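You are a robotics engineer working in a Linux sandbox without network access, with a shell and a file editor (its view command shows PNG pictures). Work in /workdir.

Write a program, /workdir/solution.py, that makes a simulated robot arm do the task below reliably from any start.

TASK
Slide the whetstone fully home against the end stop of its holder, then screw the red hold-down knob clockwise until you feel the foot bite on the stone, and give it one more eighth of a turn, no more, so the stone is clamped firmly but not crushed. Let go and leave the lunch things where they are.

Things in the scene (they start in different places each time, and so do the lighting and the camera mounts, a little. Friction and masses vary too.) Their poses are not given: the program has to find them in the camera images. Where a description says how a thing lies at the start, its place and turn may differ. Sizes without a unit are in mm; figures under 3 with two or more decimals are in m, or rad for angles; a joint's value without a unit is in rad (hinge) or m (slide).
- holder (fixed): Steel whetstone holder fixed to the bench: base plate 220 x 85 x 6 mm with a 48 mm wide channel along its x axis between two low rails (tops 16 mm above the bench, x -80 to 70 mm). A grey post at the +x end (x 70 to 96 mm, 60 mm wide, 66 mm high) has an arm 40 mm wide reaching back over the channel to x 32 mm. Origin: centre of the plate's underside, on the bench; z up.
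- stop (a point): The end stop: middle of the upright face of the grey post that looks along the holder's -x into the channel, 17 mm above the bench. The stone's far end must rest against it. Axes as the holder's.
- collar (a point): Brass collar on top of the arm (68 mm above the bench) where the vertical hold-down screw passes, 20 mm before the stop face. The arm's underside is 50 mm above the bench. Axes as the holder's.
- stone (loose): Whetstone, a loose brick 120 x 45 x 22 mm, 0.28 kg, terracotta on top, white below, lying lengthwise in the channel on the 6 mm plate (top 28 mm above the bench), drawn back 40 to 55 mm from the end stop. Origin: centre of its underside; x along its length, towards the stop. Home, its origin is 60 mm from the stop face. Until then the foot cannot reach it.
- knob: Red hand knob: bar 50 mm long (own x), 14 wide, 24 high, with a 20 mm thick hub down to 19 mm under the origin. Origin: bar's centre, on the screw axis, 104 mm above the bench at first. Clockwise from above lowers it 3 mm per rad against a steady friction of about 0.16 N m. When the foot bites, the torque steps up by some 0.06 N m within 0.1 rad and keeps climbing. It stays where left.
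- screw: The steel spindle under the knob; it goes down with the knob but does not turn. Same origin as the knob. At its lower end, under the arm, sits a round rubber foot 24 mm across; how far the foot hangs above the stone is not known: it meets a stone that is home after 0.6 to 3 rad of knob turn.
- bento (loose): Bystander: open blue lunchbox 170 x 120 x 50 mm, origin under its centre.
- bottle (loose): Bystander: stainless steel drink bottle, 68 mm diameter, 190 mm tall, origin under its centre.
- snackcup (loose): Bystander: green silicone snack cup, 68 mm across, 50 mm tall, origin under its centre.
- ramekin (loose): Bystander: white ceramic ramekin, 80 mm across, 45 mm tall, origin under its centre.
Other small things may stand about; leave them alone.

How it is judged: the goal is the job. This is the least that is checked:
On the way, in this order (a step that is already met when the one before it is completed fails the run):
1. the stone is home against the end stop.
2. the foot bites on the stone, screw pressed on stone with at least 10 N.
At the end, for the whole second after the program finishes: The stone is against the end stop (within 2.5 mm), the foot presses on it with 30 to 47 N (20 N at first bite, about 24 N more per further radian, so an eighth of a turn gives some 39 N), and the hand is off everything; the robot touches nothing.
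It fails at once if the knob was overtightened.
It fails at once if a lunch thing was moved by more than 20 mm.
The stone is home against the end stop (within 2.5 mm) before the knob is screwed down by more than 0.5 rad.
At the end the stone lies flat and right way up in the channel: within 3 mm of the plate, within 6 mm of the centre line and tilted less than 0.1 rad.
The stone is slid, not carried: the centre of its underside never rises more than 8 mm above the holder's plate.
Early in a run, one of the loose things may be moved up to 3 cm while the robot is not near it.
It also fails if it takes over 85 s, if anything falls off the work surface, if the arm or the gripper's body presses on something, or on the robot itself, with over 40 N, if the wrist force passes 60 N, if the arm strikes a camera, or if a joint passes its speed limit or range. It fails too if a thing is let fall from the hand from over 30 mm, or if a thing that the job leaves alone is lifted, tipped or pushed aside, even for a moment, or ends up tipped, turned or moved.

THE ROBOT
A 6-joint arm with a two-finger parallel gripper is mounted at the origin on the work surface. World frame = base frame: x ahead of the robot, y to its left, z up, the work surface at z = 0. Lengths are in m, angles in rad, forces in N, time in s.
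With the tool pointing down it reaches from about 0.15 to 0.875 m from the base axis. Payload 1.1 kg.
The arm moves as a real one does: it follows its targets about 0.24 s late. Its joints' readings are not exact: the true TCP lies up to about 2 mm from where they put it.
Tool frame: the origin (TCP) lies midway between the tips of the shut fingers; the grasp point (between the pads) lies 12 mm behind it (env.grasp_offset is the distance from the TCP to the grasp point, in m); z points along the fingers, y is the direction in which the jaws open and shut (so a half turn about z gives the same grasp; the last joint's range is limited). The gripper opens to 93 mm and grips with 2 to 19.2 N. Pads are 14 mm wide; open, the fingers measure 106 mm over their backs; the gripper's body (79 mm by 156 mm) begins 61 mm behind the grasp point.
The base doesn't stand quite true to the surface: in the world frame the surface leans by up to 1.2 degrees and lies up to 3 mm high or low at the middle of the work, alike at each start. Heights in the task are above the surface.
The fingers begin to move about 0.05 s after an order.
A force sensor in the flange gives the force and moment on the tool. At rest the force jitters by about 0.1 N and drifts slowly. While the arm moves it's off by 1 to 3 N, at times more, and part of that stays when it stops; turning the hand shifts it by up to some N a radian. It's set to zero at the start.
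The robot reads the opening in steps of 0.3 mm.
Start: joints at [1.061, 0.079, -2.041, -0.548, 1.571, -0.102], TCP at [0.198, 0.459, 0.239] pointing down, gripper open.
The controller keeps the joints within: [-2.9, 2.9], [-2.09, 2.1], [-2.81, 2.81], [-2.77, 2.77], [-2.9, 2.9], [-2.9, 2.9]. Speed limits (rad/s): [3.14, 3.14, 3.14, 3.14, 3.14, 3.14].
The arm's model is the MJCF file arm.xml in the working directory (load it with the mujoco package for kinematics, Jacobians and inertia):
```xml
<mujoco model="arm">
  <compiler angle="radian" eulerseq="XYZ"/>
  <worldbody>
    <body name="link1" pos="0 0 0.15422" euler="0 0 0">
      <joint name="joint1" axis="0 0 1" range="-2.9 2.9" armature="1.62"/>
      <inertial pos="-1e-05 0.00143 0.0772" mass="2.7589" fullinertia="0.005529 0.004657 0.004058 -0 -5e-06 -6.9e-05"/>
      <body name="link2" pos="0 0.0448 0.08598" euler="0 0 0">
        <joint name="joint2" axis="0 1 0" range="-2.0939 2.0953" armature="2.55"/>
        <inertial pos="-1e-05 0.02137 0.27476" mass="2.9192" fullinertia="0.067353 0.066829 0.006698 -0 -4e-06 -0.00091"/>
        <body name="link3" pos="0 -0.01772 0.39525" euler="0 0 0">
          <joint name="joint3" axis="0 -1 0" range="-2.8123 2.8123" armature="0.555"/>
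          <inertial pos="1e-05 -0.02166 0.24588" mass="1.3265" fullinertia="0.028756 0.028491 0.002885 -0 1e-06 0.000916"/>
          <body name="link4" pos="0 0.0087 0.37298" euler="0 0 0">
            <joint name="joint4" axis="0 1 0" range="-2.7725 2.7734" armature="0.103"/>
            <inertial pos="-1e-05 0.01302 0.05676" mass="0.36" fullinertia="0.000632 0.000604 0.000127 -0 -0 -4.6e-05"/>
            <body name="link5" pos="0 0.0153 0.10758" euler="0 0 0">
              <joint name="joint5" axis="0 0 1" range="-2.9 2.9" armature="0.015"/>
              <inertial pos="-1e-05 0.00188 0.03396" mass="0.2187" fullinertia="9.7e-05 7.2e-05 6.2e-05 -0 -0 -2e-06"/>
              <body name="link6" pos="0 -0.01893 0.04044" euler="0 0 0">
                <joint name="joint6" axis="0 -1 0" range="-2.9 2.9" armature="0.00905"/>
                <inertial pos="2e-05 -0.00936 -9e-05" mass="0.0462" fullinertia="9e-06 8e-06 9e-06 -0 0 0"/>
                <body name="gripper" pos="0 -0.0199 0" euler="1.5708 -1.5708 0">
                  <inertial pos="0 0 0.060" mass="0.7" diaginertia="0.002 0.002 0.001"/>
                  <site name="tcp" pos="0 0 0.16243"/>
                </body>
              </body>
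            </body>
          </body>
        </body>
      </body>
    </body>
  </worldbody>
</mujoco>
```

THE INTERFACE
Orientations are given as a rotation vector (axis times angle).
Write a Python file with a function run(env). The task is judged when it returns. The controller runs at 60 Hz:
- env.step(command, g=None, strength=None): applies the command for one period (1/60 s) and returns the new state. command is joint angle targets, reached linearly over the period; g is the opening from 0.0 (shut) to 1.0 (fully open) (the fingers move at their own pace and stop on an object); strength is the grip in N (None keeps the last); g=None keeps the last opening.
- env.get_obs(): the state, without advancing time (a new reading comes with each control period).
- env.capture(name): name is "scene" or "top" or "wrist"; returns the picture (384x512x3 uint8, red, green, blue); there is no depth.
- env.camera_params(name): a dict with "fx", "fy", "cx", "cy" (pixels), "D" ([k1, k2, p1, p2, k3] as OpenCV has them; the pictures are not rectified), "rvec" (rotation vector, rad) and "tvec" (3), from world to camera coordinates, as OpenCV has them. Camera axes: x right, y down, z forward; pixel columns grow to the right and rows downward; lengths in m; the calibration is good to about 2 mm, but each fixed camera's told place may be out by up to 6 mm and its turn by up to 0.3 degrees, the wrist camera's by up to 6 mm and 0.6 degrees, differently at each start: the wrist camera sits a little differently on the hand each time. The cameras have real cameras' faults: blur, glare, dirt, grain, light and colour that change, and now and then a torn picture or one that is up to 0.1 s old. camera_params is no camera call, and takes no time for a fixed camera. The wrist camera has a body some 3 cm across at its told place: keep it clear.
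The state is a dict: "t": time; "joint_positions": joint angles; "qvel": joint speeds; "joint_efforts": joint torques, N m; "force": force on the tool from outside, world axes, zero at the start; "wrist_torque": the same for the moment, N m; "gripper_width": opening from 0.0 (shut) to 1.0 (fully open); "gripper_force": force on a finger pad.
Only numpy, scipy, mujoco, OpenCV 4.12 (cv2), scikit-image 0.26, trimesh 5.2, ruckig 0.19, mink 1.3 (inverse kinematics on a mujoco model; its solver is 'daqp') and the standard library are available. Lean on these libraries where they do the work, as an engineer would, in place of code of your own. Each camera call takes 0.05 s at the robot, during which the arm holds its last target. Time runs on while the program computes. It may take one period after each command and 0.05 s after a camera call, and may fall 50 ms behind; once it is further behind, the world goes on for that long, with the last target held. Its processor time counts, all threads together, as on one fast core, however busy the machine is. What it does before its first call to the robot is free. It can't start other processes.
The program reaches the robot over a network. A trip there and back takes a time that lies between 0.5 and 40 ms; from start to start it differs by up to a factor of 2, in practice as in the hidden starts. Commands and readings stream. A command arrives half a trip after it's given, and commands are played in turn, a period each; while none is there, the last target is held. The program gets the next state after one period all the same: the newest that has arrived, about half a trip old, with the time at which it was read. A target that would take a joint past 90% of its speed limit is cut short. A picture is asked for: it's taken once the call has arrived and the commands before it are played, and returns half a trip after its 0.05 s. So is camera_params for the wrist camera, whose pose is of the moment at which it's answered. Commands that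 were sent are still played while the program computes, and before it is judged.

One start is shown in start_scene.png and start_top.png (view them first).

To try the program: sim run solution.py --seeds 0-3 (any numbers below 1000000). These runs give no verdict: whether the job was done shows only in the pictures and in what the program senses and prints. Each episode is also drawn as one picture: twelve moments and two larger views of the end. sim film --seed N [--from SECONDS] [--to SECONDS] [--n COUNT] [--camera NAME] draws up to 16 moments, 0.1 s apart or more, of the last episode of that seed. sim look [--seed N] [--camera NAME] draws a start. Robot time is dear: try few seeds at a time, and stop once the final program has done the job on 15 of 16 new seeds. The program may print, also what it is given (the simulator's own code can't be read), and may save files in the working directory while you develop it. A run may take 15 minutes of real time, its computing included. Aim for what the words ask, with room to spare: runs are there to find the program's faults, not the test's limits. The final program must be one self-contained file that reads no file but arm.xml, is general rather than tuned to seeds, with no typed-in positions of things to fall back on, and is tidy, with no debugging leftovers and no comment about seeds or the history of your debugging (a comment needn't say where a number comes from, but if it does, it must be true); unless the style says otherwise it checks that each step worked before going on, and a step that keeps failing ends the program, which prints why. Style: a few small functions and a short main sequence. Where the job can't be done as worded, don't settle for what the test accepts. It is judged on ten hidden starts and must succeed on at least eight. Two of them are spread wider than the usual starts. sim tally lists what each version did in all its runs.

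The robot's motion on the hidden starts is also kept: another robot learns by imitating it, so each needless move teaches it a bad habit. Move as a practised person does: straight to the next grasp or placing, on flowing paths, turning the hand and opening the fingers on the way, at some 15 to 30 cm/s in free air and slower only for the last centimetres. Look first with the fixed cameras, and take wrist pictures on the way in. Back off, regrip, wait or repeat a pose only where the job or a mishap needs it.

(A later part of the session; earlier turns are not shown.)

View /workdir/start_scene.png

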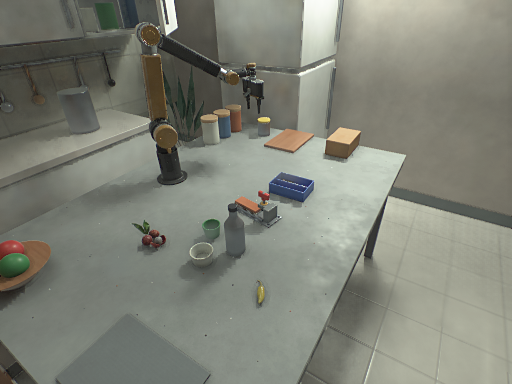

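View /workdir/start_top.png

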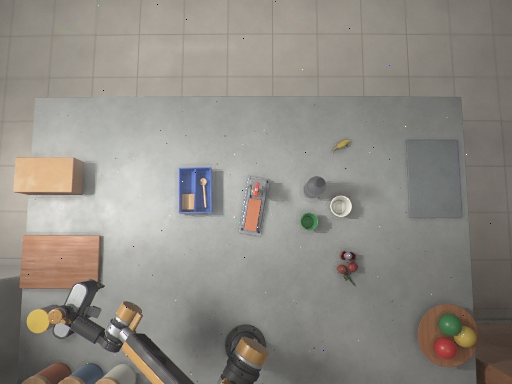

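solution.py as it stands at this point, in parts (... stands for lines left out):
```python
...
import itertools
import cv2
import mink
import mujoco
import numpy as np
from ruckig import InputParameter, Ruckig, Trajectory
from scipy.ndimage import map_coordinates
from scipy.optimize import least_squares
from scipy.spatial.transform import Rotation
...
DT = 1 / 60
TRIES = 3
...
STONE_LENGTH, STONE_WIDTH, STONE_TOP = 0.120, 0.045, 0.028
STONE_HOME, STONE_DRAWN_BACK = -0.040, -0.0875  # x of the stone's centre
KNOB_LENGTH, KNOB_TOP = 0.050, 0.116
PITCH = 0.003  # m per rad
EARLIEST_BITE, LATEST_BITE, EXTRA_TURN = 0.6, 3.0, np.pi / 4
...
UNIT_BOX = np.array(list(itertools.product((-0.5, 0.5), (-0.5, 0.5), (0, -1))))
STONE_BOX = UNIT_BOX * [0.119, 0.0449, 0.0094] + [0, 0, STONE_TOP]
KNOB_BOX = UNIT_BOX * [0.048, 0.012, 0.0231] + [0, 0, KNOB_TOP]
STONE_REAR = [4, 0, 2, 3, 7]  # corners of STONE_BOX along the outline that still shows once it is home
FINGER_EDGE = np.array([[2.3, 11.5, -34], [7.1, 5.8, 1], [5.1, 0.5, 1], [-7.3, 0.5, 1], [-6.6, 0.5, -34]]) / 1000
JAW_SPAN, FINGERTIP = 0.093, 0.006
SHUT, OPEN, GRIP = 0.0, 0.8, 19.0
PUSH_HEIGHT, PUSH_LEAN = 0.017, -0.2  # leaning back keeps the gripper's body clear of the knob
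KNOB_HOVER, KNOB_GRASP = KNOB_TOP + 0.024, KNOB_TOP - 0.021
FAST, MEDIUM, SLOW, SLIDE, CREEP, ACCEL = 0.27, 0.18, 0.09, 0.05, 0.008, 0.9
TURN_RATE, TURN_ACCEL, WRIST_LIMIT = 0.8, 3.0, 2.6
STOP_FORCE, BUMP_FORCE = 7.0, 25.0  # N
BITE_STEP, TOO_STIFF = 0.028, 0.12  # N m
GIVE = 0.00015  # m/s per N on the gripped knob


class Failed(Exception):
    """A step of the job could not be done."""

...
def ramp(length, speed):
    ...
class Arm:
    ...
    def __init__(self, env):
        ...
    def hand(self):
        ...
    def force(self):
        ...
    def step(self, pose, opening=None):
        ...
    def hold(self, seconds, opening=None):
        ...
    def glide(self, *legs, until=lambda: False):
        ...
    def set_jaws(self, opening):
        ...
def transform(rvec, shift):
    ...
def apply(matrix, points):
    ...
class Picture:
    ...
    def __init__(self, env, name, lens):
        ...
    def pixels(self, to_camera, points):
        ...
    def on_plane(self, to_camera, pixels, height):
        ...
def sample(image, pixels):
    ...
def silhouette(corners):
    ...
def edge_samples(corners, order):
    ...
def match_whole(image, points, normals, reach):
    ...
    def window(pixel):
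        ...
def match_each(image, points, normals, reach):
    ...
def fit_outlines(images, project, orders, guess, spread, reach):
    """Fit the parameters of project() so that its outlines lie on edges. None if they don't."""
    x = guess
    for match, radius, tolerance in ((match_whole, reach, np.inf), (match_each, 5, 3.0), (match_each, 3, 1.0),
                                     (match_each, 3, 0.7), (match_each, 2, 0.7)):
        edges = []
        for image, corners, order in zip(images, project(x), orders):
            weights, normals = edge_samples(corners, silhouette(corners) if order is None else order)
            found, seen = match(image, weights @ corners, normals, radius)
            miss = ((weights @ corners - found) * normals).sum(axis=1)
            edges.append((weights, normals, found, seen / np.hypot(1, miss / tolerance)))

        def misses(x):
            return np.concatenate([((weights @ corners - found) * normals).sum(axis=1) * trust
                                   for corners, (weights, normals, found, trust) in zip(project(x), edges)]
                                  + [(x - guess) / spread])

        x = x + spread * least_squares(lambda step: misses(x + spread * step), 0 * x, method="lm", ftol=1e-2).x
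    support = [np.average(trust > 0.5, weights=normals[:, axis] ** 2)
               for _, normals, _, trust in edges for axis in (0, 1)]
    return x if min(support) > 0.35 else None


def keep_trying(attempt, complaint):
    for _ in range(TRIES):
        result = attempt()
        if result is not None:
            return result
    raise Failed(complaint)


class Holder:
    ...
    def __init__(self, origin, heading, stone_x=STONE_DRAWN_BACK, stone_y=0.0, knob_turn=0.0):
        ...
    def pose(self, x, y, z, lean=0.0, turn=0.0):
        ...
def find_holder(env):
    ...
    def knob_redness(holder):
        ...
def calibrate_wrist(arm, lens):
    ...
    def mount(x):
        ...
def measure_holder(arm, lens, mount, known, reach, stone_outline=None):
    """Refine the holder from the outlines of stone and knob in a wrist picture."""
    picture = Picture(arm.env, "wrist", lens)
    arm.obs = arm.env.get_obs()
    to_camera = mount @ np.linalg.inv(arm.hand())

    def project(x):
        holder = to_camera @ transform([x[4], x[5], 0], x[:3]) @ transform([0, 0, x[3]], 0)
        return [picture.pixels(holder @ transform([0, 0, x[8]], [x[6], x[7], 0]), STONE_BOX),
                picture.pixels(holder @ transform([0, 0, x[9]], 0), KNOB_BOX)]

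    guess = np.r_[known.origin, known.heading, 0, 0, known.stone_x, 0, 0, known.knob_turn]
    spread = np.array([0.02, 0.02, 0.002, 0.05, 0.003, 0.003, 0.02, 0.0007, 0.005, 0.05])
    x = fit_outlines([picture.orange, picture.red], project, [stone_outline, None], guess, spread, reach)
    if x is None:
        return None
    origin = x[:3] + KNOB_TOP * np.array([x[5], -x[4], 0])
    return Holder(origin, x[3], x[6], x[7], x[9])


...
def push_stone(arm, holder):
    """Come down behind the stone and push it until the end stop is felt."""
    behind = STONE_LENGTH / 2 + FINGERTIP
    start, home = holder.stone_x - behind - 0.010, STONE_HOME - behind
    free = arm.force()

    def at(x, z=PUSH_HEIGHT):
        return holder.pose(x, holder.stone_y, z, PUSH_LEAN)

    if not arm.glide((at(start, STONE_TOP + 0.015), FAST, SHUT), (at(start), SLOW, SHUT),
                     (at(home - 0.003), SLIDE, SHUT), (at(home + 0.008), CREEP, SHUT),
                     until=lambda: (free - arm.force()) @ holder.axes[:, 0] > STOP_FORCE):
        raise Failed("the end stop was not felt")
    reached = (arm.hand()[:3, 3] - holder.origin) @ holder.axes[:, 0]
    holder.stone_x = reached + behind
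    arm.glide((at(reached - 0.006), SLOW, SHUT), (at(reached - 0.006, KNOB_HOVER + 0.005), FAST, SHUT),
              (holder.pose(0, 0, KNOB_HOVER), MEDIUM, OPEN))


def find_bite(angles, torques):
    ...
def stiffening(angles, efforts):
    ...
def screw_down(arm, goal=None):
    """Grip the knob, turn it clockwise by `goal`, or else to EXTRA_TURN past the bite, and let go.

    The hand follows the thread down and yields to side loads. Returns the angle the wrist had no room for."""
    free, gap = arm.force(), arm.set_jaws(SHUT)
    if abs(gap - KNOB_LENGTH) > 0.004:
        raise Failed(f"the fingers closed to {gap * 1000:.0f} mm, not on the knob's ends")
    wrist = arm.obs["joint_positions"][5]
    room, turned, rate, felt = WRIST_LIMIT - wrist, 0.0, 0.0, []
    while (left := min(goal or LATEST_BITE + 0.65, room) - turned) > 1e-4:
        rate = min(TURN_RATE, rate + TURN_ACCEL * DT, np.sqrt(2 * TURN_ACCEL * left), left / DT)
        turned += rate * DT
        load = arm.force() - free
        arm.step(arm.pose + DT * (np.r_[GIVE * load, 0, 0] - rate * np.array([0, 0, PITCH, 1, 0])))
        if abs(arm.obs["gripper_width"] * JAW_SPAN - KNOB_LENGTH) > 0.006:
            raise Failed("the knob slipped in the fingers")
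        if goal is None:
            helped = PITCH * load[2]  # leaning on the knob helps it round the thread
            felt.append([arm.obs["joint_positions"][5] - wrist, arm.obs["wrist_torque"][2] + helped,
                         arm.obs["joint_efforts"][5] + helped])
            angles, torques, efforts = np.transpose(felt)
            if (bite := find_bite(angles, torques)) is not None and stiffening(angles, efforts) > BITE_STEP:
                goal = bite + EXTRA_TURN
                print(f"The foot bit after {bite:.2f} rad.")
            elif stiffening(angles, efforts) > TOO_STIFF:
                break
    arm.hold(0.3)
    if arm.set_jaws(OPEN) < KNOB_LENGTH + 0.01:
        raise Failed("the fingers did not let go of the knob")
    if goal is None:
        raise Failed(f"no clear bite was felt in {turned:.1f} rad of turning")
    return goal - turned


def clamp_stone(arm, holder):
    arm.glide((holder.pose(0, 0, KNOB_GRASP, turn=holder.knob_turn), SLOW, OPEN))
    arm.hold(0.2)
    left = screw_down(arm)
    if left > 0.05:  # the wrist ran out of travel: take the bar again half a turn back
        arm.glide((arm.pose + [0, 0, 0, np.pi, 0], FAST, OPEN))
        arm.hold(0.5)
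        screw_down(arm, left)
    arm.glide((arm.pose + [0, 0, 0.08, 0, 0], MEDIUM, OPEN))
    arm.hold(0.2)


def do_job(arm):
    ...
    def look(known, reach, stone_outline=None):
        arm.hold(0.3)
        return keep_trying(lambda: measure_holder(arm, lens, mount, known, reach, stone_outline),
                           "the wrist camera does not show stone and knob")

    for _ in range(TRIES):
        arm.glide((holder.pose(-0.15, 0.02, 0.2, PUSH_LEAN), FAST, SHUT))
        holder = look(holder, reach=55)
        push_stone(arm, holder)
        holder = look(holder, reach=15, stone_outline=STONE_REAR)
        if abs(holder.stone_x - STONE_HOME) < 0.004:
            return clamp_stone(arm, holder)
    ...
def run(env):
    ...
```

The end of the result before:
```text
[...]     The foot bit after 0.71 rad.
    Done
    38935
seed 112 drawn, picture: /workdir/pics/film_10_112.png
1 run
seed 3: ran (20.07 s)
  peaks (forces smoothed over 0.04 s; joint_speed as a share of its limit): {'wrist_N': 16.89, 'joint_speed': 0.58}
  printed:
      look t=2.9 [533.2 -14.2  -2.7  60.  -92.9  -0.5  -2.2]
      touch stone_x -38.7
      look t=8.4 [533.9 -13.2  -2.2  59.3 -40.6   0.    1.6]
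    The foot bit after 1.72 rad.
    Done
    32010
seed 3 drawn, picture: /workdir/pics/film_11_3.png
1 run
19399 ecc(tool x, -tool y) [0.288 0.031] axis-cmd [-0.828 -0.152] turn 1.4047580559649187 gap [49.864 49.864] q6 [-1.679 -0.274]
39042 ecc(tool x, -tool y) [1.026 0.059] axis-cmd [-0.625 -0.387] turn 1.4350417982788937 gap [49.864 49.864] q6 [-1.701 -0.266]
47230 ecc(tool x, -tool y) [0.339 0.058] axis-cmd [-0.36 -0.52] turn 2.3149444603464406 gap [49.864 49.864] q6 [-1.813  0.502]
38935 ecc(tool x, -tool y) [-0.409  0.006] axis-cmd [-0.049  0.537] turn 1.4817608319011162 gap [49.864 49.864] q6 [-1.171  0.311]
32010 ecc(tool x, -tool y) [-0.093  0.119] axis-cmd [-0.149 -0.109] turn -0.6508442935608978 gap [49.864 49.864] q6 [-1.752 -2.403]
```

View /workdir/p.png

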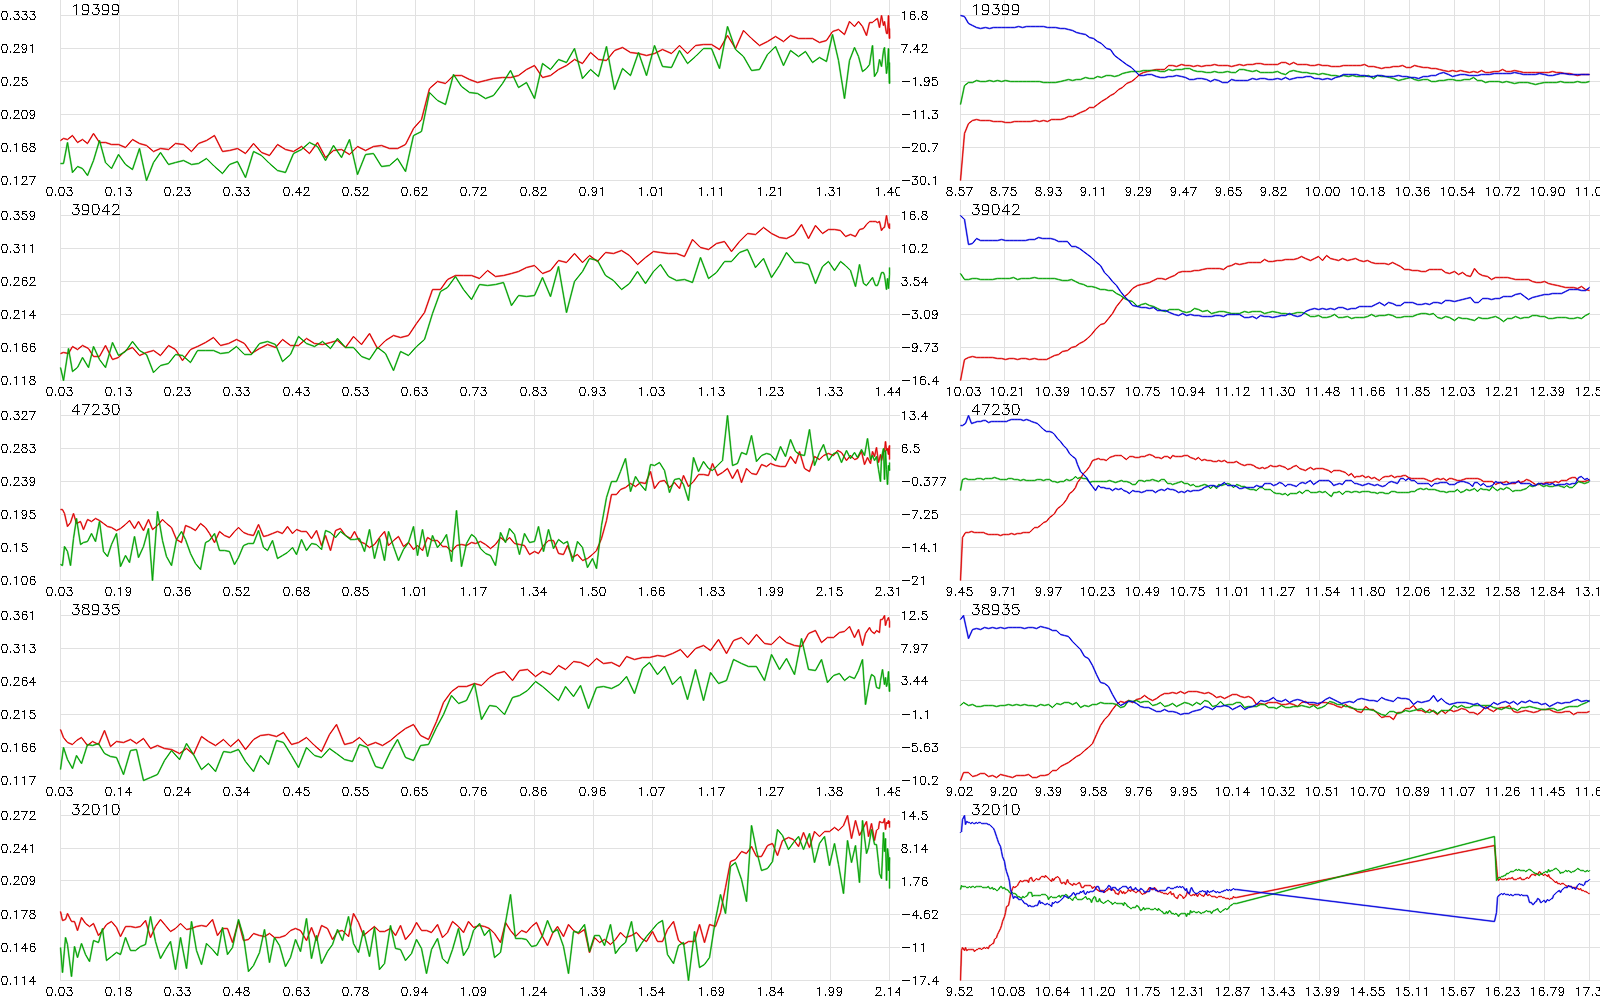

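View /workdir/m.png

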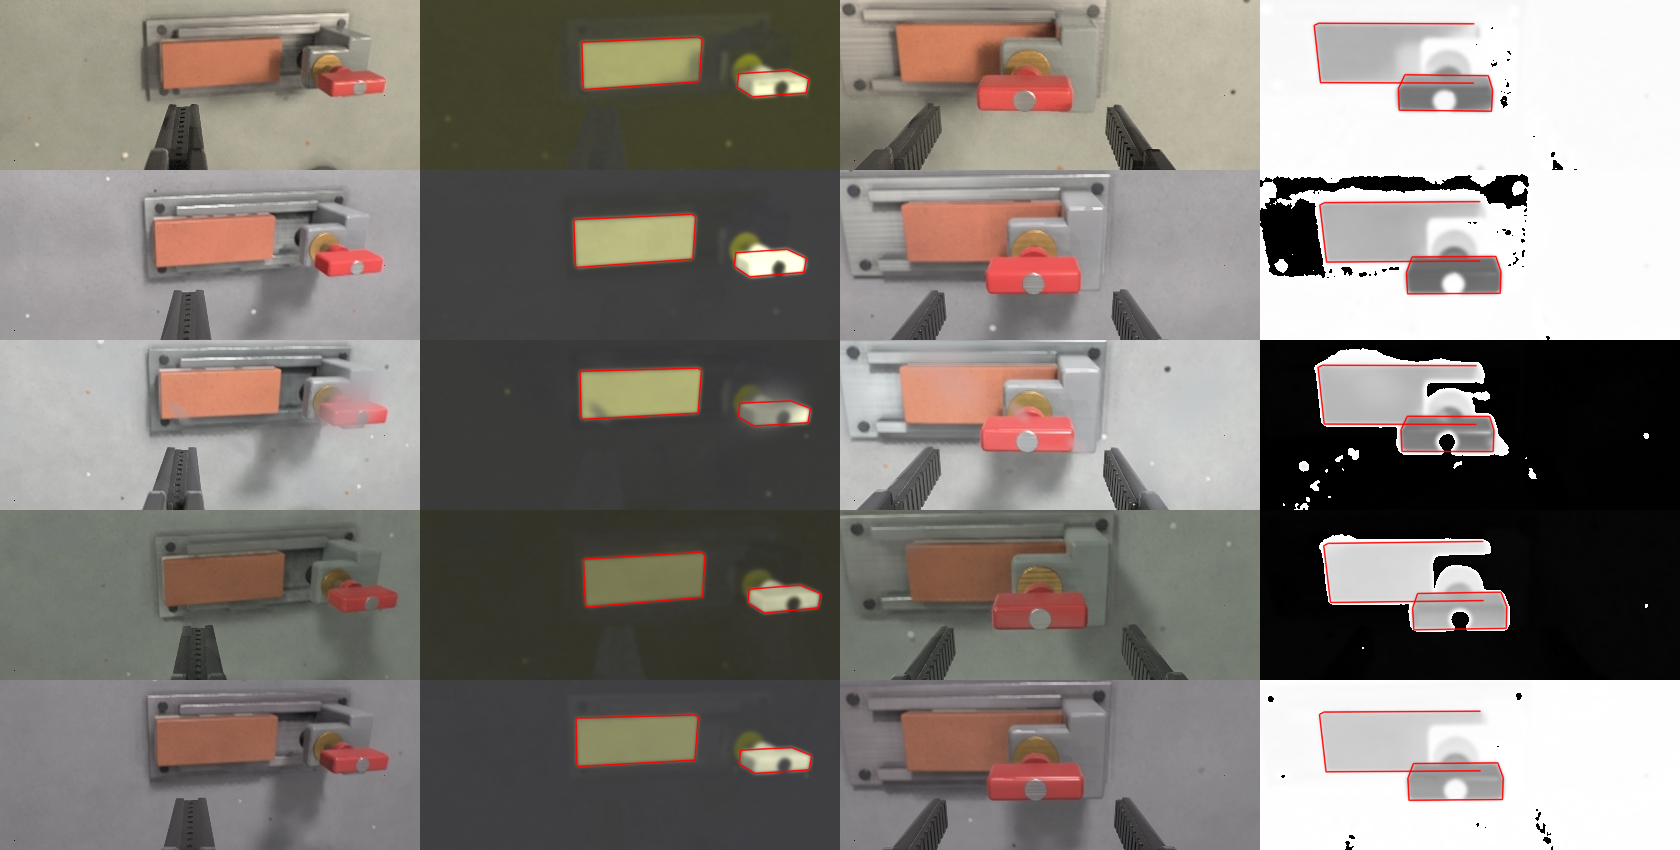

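```bash
cd /workdir; python - <<'E'
s=open('solution.py').read()
def rep(a,b):
    global s
    assert a in s,a
    s=s.replace(a,b)
rep('0.028, 0.12  # N m','0.028, 0.145  # N m')
rep('''    if goal is None:
        raise Failed(f"no clear bite was felt in {turned:.1f} rad of turning")
''','''    if goal is None:
        raise Failed(f"no clear bite was felt in {turned:.1f} rad of turning")
    print(f"The knob was turned by {arm.obs['joint_positions'][5] - wrist:.2f} rad.")
''')
rep('''        if abs(holder.stone_x - STONE_HOME) < 0.004:
''','''        print(f"The stone is seen {(STONE_HOME - holder.stone_x) * 1000:.1f} mm from the stop.")
        if abs(holder.stone_x - STONE_HOME) < 0.003:
''')
rep('''    holder.stone_x = reached + behind
''','''    holder.stone_x = reached + behind
''')
rep('"""Come down behind the stone and push it until the end stop is felt."""','"""Come down behind the stone, push it until the end stop is felt, and go on to hover over the knob."""')
rep('''    guess = np.r_[known.origin''','''    # Origin (3), heading, tilt (2), the stone's x, y and turn, the knob's turn.
    guess = np.r_[known.origin''')
rep('''    """Fit the parameters of project() so that its outlines lie on edges. None if they don't."""''','''    """Fit the parameters of project() so that its outlines lie on edges of the images. None if they don't.

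    An order lists the corners along an outline; None stands for the whole silhouette."""''')
rep('''def clamp_stone(arm, holder):
''','''def clamp_stone(arm, holder):
    """Come down round the ends of the knob's bar, screw it down and rise clear."""
''')
rep('''def keep_trying(attempt, complaint):
''','''def keep_trying(attempt, complaint):
    """The first result of `attempt` that is not None."""
''')
open('solution.py','w').write(s)
E
awk 'length>120' solution.py; sed -n '1,45p;195,440p' solution.py; sim run solution.py --seeds 5000-5007
```

```text
"""Push the whetstone home with the shut fingertips, then clamp it by turning the knob by its ends."""
import itertools

import cv2
import mink
import mujoco
import numpy as np
from ruckig import InputParameter, Ruckig, Trajectory
from scipy.ndimage import map_coordinates
from scipy.optimize import least_squares
from scipy.spatial.transform import Rotation

cv2.setNumThreads(1)

DT = 1 / 60
TRIES = 3

# Places on the holder are measured from the bench under the screw axis, x towards the end stop.
STONE_LENGTH, STONE_WIDTH, STONE_TOP = 0.120, 0.045, 0.028
STONE_HOME, STONE_DRAWN_BACK = -0.040, -0.0875  # x of the stone's centre
KNOB_LENGTH, KNOB_TOP = 0.050, 0.116
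PITCH = 0.003  # m per rad
EARLIEST_BITE, LATEST_BITE, EXTRA_TURN = 0.6, 3.0, np.pi / 4

# Outlines as the wrist camera sees them; the boxes are a little undersize for their rounded edges.
UNIT_BOX = np.array(list(itertools.product((-0.5, 0.5), (-0.5, 0.5), (0, -1))))
STONE_BOX = UNIT_BOX * [0.119, 0.0449, 0.0094] + [0, 0, STONE_TOP]
KNOB_BOX = UNIT_BOX * [0.048, 0.012, 0.0231] + [0, 0, KNOB_TOP]
STONE_REAR = [4, 0, 2, 3, 7]  # corners of STONE_BOX along the outline that still shows once it is home
FINGER_EDGE = np.array([[2.3, 11.5, -34], [7.1, 5.8, 1], [5.1, 0.5, 1], [-7.3, 0.5, 1], [-6.6, 0.5, -34]]) / 1000

JAW_SPAN, FINGERTIP = 0.093, 0.006
SHUT, OPEN, GRIP = 0.0, 0.8, 19.0
PUSH_HEIGHT, PUSH_LEAN = 0.017, -0.2  # leaning back keeps the gripper's body clear of the knob
KNOB_HOVER, KNOB_GRASP = KNOB_TOP + 0.024, KNOB_TOP - 0.021
FAST, MEDIUM, SLOW, SLIDE, CREEP, ACCEL = 0.27, 0.18, 0.09, 0.05, 0.008, 0.9
TURN_RATE, TURN_ACCEL, WRIST_LIMIT = 0.8, 3.0, 2.6
STOP_FORCE, BUMP_FORCE = 7.0, 25.0  # N
BITE_STEP, TOO_STIFF = 0.028, 0.145  # N m
GIVE = 0.00015  # m/s per N on the gripped knob


class Failed(Exception):
    """A step of the job could not be done."""

    line = points[:, None] + np.arange(-reach, reach + 0.1, 0.25)[:, None] * normals
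    fall = sample(image, line - normals) - sample(image, line + normals)
    strength = fall.max(axis=1)
    return line[np.arange(len(line)), fall.argmax(axis=1)], strength > max(3, 0.3 * np.median(strength))


def fit_outlines(images, project, orders, guess, spread, reach):
    """Fit the parameters of project() so that its outlines lie on edges of the images. None if they don't.

    An order lists the corners along an outline; None stands for the whole silhouette."""
    x = guess
    for match, radius, tolerance in ((match_whole, reach, np.inf), (match_each, 5, 3.0), (match_each, 3, 1.0),
                                     (match_each, 3, 0.7), (match_each, 2, 0.7)):
        edges = []
        for image, corners, order in zip(images, project(x), orders):
            weights, normals = edge_samples(corners, silhouette(corners) if order is None else order)
            found, seen = match(image, weights @ corners, normals, radius)
            miss = ((weights @ corners - found) * normals).sum(axis=1)
            edges.append((weights, normals, found, seen / np.hypot(1, miss / tolerance)))

        def misses(x):
            return np.concatenate([((weights @ corners - found) * normals).sum(axis=1) * trust
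                                   for corners, (weights, normals, found, trust) in zip(project(x), edges)]
                                  + [(x - guess) / spread])

        x = x + spread * least_squares(lambda step: misses(x + spread * step), 0 * x, method="lm", ftol=1e-2).x
    support = [np.average(trust > 0.5, weights=normals[:, axis] ** 2)
               for _, normals, _, trust in edges for axis in (0, 1)]
    return x if min(support) > 0.35 else None


def keep_trying(attempt, complaint):
    """The first result of `attempt` that is not None."""
    for _ in range(TRIES):
        result = attempt()
        if result is not None:
            return result
    raise Failed(complaint)


class Holder:
    """Where the screw axis meets the bench, the channel's heading, and how stone and knob lie."""

    def __init__(self, origin, heading, stone_x=STONE_DRAWN_BACK, stone_y=0.0, knob_turn=0.0):
        self.origin, self.heading = np.array(origin), heading
        self.stone_x, self.stone_y, self.knob_turn = stone_x, stone_y, knob_turn
        self.axes = Rotation.from_euler("z", heading).as_matrix()

    def pose(self, x, y, z, lean=0.0, turn=0.0):
        """A hand pose over the holder, with the jaws working along the channel."""
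        return np.r_[self.origin + self.axes @ [x, y, z], self.heading + np.pi / 2 + turn, lean]


def find_holder(env):
    """Rough place from the top camera: a stone-sized terracotta patch with a red knob beyond one end."""
    lens = env.camera_params("top")
    picture, to_camera = Picture(env, "top", lens), transform(lens["rvec"], lens["tvec"])
    orange, red = (m / (picture.light + 10) for m in (picture.orange, picture.red))
    orange, red = orange - np.median(orange), red - np.median(red)
    disc = cv2.getStructuringElement(cv2.MORPH_ELLIPSE, (7, 7))

    def knob_redness(holder):
        bar = np.array([holder.pose(x, 0, KNOB_TOP)[:3] for x in np.linspace(-0.01, 0.03, 13)])
        return sample(red, picture.pixels(to_camera, bar)).mean()

    best, least = None, 0.04
    for level in 0.1, 0.15, 0.22, 0.3, 0.4:
        mask = cv2.morphologyEx(np.uint8(orange > level), cv2.MORPH_OPEN, disc)
        for contour in cv2.findContours(mask, cv2.RETR_EXTERNAL, cv2.CHAIN_APPROX_SIMPLE)[0]:
            outline = picture.on_plane(to_camera, contour[:, 0], STONE_TOP)
            centre, size, angle = cv2.minAreaRect(np.float32(outline[:, :2]))
            misfit = abs(max(size) - STONE_LENGTH) + 2 * abs(min(size) - STONE_WIDTH)
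            axis = np.radians(angle + 90 * (size[0] < size[1]))
            if misfit < least:
                ends = [Holder(np.r_[centre, 0] - STONE_DRAWN_BACK * np.array([np.cos(h), np.sin(h), 0]), h)
                        for h in (axis + [0, np.pi] + np.pi) % (2 * np.pi) - np.pi]
                holder = max(ends, key=knob_redness)
                if knob_redness(holder) > 0.15:
                    best, least = holder, misfit
    return best


def calibrate_wrist(arm, lens):
    """Hand-to-camera transform: the told one, corrected until the fingers show where they are."""
    picture = Picture(arm.env, "wrist", lens)
    told = transform(lens["rvec"], lens["tvec"]) @ arm.hand()
    finger = FINGER_EDGE + [0, arm.obs["gripper_width"] * JAW_SPAN / 2, 0]

    def mount(x):
        return told @ transform([0, 0, x[3]], x[:3])

    x = fit_outlines([-picture.light] * 2,
                     lambda x: [picture.pixels(mount(x), finger * [1, side, 1]) for side in (1, -1)],
                     [[4, 3, 2, 1, 0], [0, 1, 2, 3, 4]], np.zeros(4), np.array([0.004, 0.004, 0.004, 0.007]), 22)
    return None if x is None else mount(x)


def measure_holder(arm, lens, mount, known, reach, stone_outline=None):
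    """Refine the holder from the outlines of stone and knob in a wrist picture."""
    picture = Picture(arm.env, "wrist", lens)
    arm.obs = arm.env.get_obs()
    to_camera = mount @ np.linalg.inv(arm.hand())

    def project(x):
        holder = to_camera @ transform([x[4], x[5], 0], x[:3]) @ transform([0, 0, x[3]], 0)
        return [picture.pixels(holder @ transform([0, 0, x[8]], [x[6], x[7], 0]), STONE_BOX),
                picture.pixels(holder @ transform([0, 0, x[9]], 0), KNOB_BOX)]

    # Origin (3), heading, tilt (2), the stone's x, y and turn, the knob's turn.
    guess = np.r_[known.origin, known.heading, 0, 0, known.stone_x, 0, 0, known.knob_turn]
    spread = np.array([0.02, 0.02, 0.002, 0.05, 0.003, 0.003, 0.02, 0.0007, 0.005, 0.05])
    x = fit_outlines([picture.orange, picture.red], project, [stone_outline, None], guess, spread, reach)
    if x is None:
        return None
    origin = x[:3] + KNOB_TOP * np.array([x[5], -x[4], 0])
    return Holder(origin, x[3], x[6], x[7], x[9])


# ---------------------------------------------------------------- the job

def push_stone(arm, holder):
    """Come down behind the stone, push it until the end stop is felt, and go on to hover over the knob."""
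    behind = STONE_LENGTH / 2 + FINGERTIP
    start, home = holder.stone_x - behind - 0.010, STONE_HOME - behind
    free = arm.force()

    def at(x, z=PUSH_HEIGHT):
        return holder.pose(x, holder.stone_y, z, PUSH_LEAN)

    if not arm.glide((at(start, STONE_TOP + 0.015), FAST, SHUT), (at(start), SLOW, SHUT),
                     (at(home - 0.003), SLIDE, SHUT), (at(home + 0.008), CREEP, SHUT),
                     until=lambda: (free - arm.force()) @ holder.axes[:, 0] > STOP_FORCE):
        raise Failed("the end stop was not felt")
    reached = (arm.hand()[:3, 3] - holder.origin) @ holder.axes[:, 0]
    holder.stone_x = reached + behind
    arm.glide((at(reached - 0.006), SLOW, SHUT), (at(reached - 0.006, KNOB_HOVER + 0.005), FAST, SHUT),
              (holder.pose(0, 0, KNOB_HOVER), MEDIUM, OPEN))


def find_bite(angles, torques):
    """The angle at which the torque stepped up from its slow drift, or None while it hasn't."""
    recent = angles > max(0.15, angles[-1] - 0.7)
    angles, torques = angles[recent], torques[recent]
    if len(angles) < 20:
        return None
    places = np.arange(max(EARLIEST_BITE - 0.15, angles[0] + 0.2), angles[-1] - 0.12, 0.015)
    if len(places) < 5:
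        return None
    drift = np.c_[np.ones(len(angles)), angles]
    shapes = np.clip((angles[:, None] - places) / 0.08 + 0.5, 0, 1)
    shapes -= drift @ np.linalg.lstsq(drift, shapes, rcond=None)[0]
    sizes = np.linalg.norm(shapes, axis=0)
    steps = torques @ shapes / sizes ** 2
    best = np.argmax(steps * sizes)
    return places[best] if steps[best] > BITE_STEP and best < len(places) - 4 else None


def stiffening(angles, efforts):
    """How much harder the wrist motor works now than it did before the foot could bite."""
    early = (angles > 0.15) & (angles < EARLIEST_BITE - 0.1)
    return efforts[-15:].mean() - efforts[early].mean() if angles[-1] > EARLIEST_BITE else 0.0


def screw_down(arm, goal=None):
    """Grip the knob, turn it clockwise by `goal`, or else to EXTRA_TURN past the bite, and let go.

    The hand follows the thread down and yields to side loads. Returns the angle the wrist had no room for."""
    free, gap = arm.force(), arm.set_jaws(SHUT)
    if abs(gap - KNOB_LENGTH) > 0.004:
        raise Failed(f"the fingers closed to {gap * 1000:.0f} mm, not on the knob's ends")
    wrist = arm.obs["joint_positions"][5]
    room, turned, rate, felt = WRIST_LIMIT - wrist, 0.0, 0.0, []
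    while (left := min(goal or LATEST_BITE + 0.65, room) - turned) > 1e-4:
        rate = min(TURN_RATE, rate + TURN_ACCEL * DT, np.sqrt(2 * TURN_ACCEL * left), left / DT)
        turned += rate * DT
        load = arm.force() - free
        arm.step(arm.pose + DT * (np.r_[GIVE * load, 0, 0] - rate * np.array([0, 0, PITCH, 1, 0])))
        if abs(arm.obs["gripper_width"] * JAW_SPAN - KNOB_LENGTH) > 0.006:
            raise Failed("the knob slipped in the fingers")
        if goal is None:
            helped = PITCH * load[2]  # leaning on the knob helps it round the thread
            felt.append([arm.obs["joint_positions"][5] - wrist, arm.obs["wrist_torque"][2] + helped,
                         arm.obs["joint_efforts"][5] + helped])
            angles, torques, efforts = np.transpose(felt)
            if (bite := find_bite(angles, torques)) is not None and stiffening(angles, efforts) > BITE_STEP:
                goal = bite + EXTRA_TURN
                print(f"The foot bit after {bite:.2f} rad.")
            elif stiffening(angles, efforts) > TOO_STIFF:
                break
    arm.hold(0.3)
    if arm.set_jaws(OPEN) < KNOB_LENGTH + 0.01:
        raise Failed("the fingers did not let go of the knob")
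    if goal is None:
        raise Failed(f"no clear bite was felt in {turned:.1f} rad of turning")
    print(f"The knob was turned by {arm.obs['joint_positions'][5] - wrist:.2f} rad.")
    return goal - turned


def clamp_stone(arm, holder):
    """Come down round the ends of the knob's bar, screw it down and rise clear."""
    arm.glide((holder.pose(0, 0, KNOB_GRASP, turn=holder.knob_turn), SLOW, OPEN))
    arm.hold(0.2)
    left = screw_down(arm)
    if left > 0.05:  # the wrist ran out of travel: take the bar again half a turn back
        arm.glide((arm.pose + [0, 0, 0, np.pi, 0], FAST, OPEN))
        arm.hold(0.5)
        screw_down(arm, left)
    arm.glide((arm.pose + [0, 0, 0.08, 0, 0], MEDIUM, OPEN))
    arm.hold(0.2)


def do_job(arm):
    holder = keep_trying(lambda: find_holder(arm.env), "the top camera shows no stone and knob")
    lens = arm.env.camera_params("wrist")
    mount = keep_trying(lambda: calibrate_wrist(arm, lens), "the wrist camera does not show the fingers")

    def look(known, reach, stone_outline=None):
        arm.hold(0.3)
        return keep_trying(lambda: measure_holder(arm, lens, mount, known, reach, stone_outline),
                           "the wrist camera does not show stone and knob")

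    for _ in range(TRIES):
        arm.glide((holder.pose(-0.15, 0.02, 0.2, PUSH_LEAN), FAST, SHUT))
        holder = look(holder, reach=55)
        push_stone(arm, holder)
        holder = look(holder, reach=15, stone_outline=STONE_REAR)
        print(f"The stone is seen {(STONE_HOME - holder.stone_x) * 1000:.1f} mm from the stop.")
        if abs(holder.stone_x - STONE_HOME) < 0.003:
            return clamp_stone(arm, holder)
    raise Failed("the stone does not go home")


def run(env):
    try:
        do_job(Arm(env))
        print("Done: the stone is home and clamped.")
    except Failed as why:
        print(f"Stopped: {why}.")
seed 5000: ran (15.7 s)
  peaks (forces smoothed over 0.04 s; joint_speed as a share of its limit): {'wrist_N': 18.9, 'joint_speed': 0.36}
  printed:
    The stone is seen 0.1 mm from the stop.
    The foot bit after 1.48 rad.
    The knob was turned by 2.26 rad.
    Done: the stone is home and clamped.
seed 5001: ran (15.5 s)
  peaks (forces smoothed over 0.04 s; joint_speed as a share of its limit): {'wrist_N': 19.91, 'joint_speed': 0.3}
  printed:
    The stone is seen 0.1 mm from the stop.
    The foot bit after 1.94 rad.
    The knob was turned by 2.72 rad.
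    Done: the stone is home and clamped.
seed 5002: ran (15.37 s)
  peaks (forces smoothed over 0.04 s; joint_speed as a share of its limit): {'wrist_N': 17.68, 'joint_speed': 0.26}
  printed:
    The stone is seen -0.4 mm from the stop.
    The foot bit after 1.88 rad.
    The knob was turned by 2.66 rad.
    Done: the stone is home and clamped.
seed 5003: ran (16.26 s)
  peaks (forces smoothed over 0.04 s; joint_speed as a share of its limit): {'wrist_N': 20.1, 'joint_speed': 0.3}
  printed:
    The stone is seen -0.9 mm from the stop.
    The foot bit after 1.81 rad.
    The knob was turned by 2.59 rad.
    Done: the stone is home and clamped.
seed 5004: ran (15.14 s)
  peaks (forces smoothed over 0.04 s; joint_speed as a share of its limit): {'wrist_N': 20.0, 'joint_speed': 0.29}
  printed:
    The stone is seen -0.8 mm from the stop.
    The foot bit after 1.06 rad.
    The knob was turned by 1.84 rad.
    Done: the stone is home and clamped.
seed 5005: ran (16.59 s)
  peaks (forces smoothed over 0.04 s; joint_speed as a share of its limit): {'wrist_N': 19.24, 'joint_speed': 0.4}
  printed:
    The stone is seen 0.4 mm from the stop.
    The foot bit after 2.76 rad.
    The knob was turned by 3.55 rad.
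    Done: the stone is home and clamped.
seed 5006: ran (15.06 s)
  peaks (forces smoothed over 0.04 s; joint_speed as a share of its limit): {'wrist_N': 18.95, 'joint_speed': 0.32}
  printed:
    The stone is seen -0.7 mm from the stop.
    The foot bit after 1.50 rad.
    The knob was turned by 2.29 rad.
    Done: the stone is home and clamped.
seed 5007: ran (17.96 s)
  peaks (forces smoothed over 0.04 s; joint_speed as a share of its limit): {'wrist_N': 19.74, 'joint_speed': 0.27}
  printed:
    The stone is seen -0.9 mm from the stop.
    The foot bit after 2.91 rad.
    The knob was turned by 3.70 rad.
    Done: the stone is home and clamped.
seed 5000 drawn, picture: /workdir/pics/film_19_5000.png
seed 5001 drawn, picture: /workdir/pics/film_19_5001.png
seed 5002 drawn, picture: /workdir/pics/film_19_5002.png
seed 5003 drawn, picture: /workdir/pics/film_19_5003.png
seed 5004 drawn, picture: /workdir/pics/film_19_5004.png
seed 5005 drawn, picture: /workdir/pics/film_19_5005.png
seed 5006 drawn, picture: /workdir/pics/film_19_5006.png
seed 5007 drawn, picture: /workdir/pics/film_19_5007.png
8 run
```

```bash
cd /workdir; sim run solution.py --seeds 5008-5015 | grep -v drawn; python -c "
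import cv2,numpy as np,glob
J=[cv2.resize(cv2.imread(glob.glob(f'pics/film_*_{s}.png')[0])[675:,:600][60:420,90:510],(400,343)) for s in range(5000,5016)]
cv2.imwrite('m.png',np.vstack([np.hstack(J[k:k+4]) for k in range(0,16,4)]))"; sim film --seed 5007 --from 3.5 --to 10 --n 16 --camera wrist; sim tally
```

View /workdir/m.png

```text
seed 5008: ran (17.11 s)
  peaks (forces smoothed over 0.04 s; joint_speed as a share of its limit): {'wrist_N': 20.56, 'joint_speed': 0.33}
  printed:
    The stone is seen -1.0 mm from the stop.
    The foot bit after 2.86 rad.
    The knob was turned by 3.65 rad.
    Done: the stone is home and clamped.
seed 5009: ran (16.37 s)
  peaks (forces smoothed over 0.04 s; joint_speed as a share of its limit): {'wrist_N': 21.0, 'joint_speed': 0.46}
  printed:
    The stone is seen -0.5 mm from the stop.
    The foot bit after 2.49 rad.
    The knob was turned by 3.27 rad.
    Done: the stone is home and clamped.
seed 5010: ran (14.8 s)
  peaks (forces smoothed over 0.04 s; joint_speed as a share of its limit): {'wrist_N': 19.99, 'joint_speed': 0.36}
  printed:
    The stone is seen -0.2 mm from the stop.
    The foot bit after 0.75 rad.
    The knob was turned by 1.54 rad.
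    Done: the stone is home and clamped.
seed 5011: ran (16.66 s)
  peaks (forces smoothed over 0.04 s; joint_speed as a share of its limit): {'wrist_N': 19.41, 'joint_speed': 0.26}
  printed:
    The stone is seen 0.0 mm from the stop.
    The foot bit after 2.28 rad.
    The knob was turned by 3.06 rad.
    Done: the stone is home and clamped.
seed 5012: ran (14.71 s)
  peaks (forces smoothed over 0.04 s; joint_speed as a share of its limit): {'wrist_N': 19.75, 'joint_speed': 0.26}
  printed:
    The stone is seen -0.7 mm from the stop.
    The foot bit after 1.25 rad.
    The knob was turned by 2.04 rad.
    Done: the stone is home and clamped.
seed 5013: ran (14.6 s)
  peaks (forces smoothed over 0.04 s; joint_speed as a share of its limit): {'wrist_N': 18.74, 'joint_speed': 0.3}
  printed:
    The stone is seen 0.1 mm from the stop.
    The foot bit after 1.22 rad.
    The knob was turned by 2.00 rad.
    Done: the stone is home and clamped.
seed 5014: ran (15.39 s)
  peaks (forces smoothed over 0.04 s; joint_speed as a share of its limit): {'wrist_N': 20.42, 'joint_speed': 0.27}
  printed:
    The stone is seen -0.3 mm from the stop.
    The foot bit after 1.24 rad.
    The knob was turned by 2.02 rad.
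    Done: the stone is home and clamped.
seed 5015: ran (16.58 s)
  peaks (forces smoothed over 0.04 s; joint_speed as a share of its limit): {'wrist_N': 19.46, 'joint_speed': 0.27}
  printed:
    The stone is seen 0.2 mm from the stop.
    The foot bit after 2.05 rad.
    The knob was turned by 2.83 rad.
    Done: the stone is home and clamped.
8 run
picture: /workdir/pics/part_0_5007.png
version 1, probe.py: 1 runs, on seeds 0; peak wrist force 0 N, highest fall 0 mm, largest shift of a thing to be left alone 0 mm
version 2, probe.py: 1 runs, on seeds 0; peak wrist force 1 N, highest fall 0 mm, largest shift of a thing to be left alone 0 mm
version 3, dev.py: 1 runs, on seeds 0; peak wrist force 22 N, highest fall 0 mm, largest shift of a thing to be left alone 0 mm
version 4, dev.py: 3 runs, on seeds 1-3; peak wrist force 20 N, highest fall 0 mm, largest shift of a thing to be left alone 0 mm
version 5, dev.py: 4 runs, on seeds 112,116,123,134; peak wrist force 21 N, highest fall 0 mm, largest shift of a thing to be left alone 0 mm
version 6, dev2.py: 1 runs, on seeds 3; peak wrist force 17 N, highest fall 0 mm, largest shift of a thing to be left alone 0 mm
version 7, solution.py as it stands: 16 runs, on seeds 5000-5015; peak wrist force 21 N, highest fall 0 mm, largest shift of a thing to be left alone 0 mm
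```

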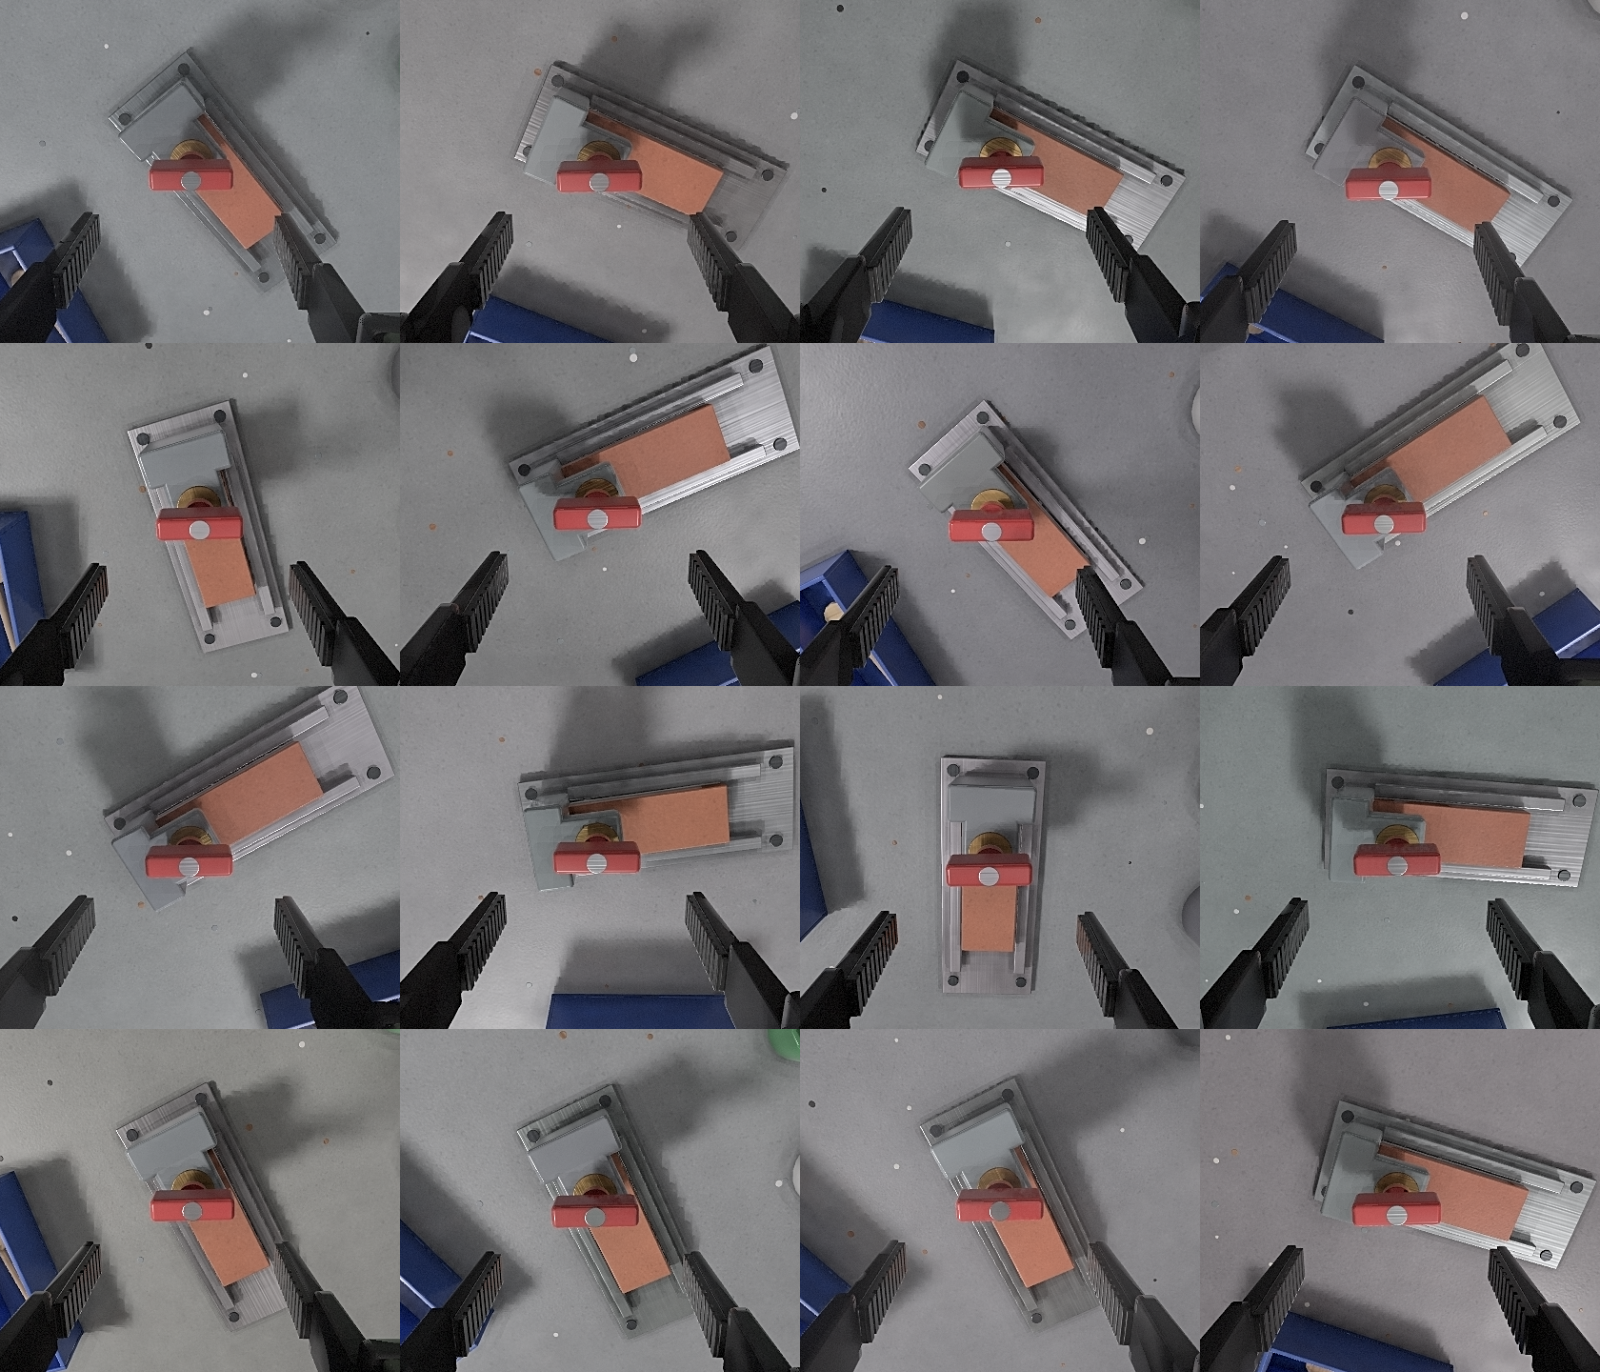

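View /workdir/pics/part_0_5007.png

```bash
cd /workdir; mkdir -p scratch; mv an.py an2.py ba.py base.py dev.py dev2.py fg.py g.py off.py pl.py probe.py rep.py tail.py top.py viz.py m.png m2.png p.png p2.png o.txt tops.txt d scratch/; rm -rf __pycache__; ls
```

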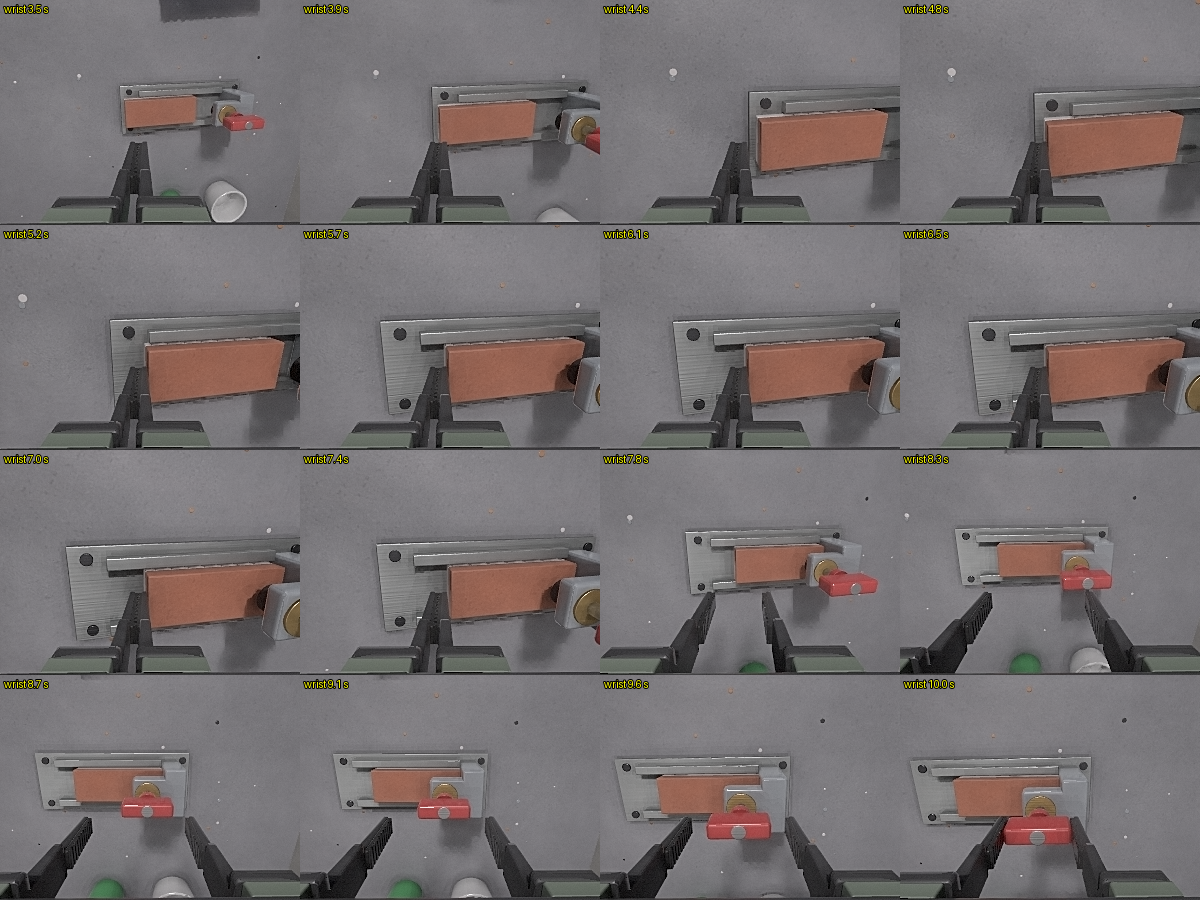

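```text
arm.xml
pics
scratch
solution.py
start_scene.png
start_top.png
```

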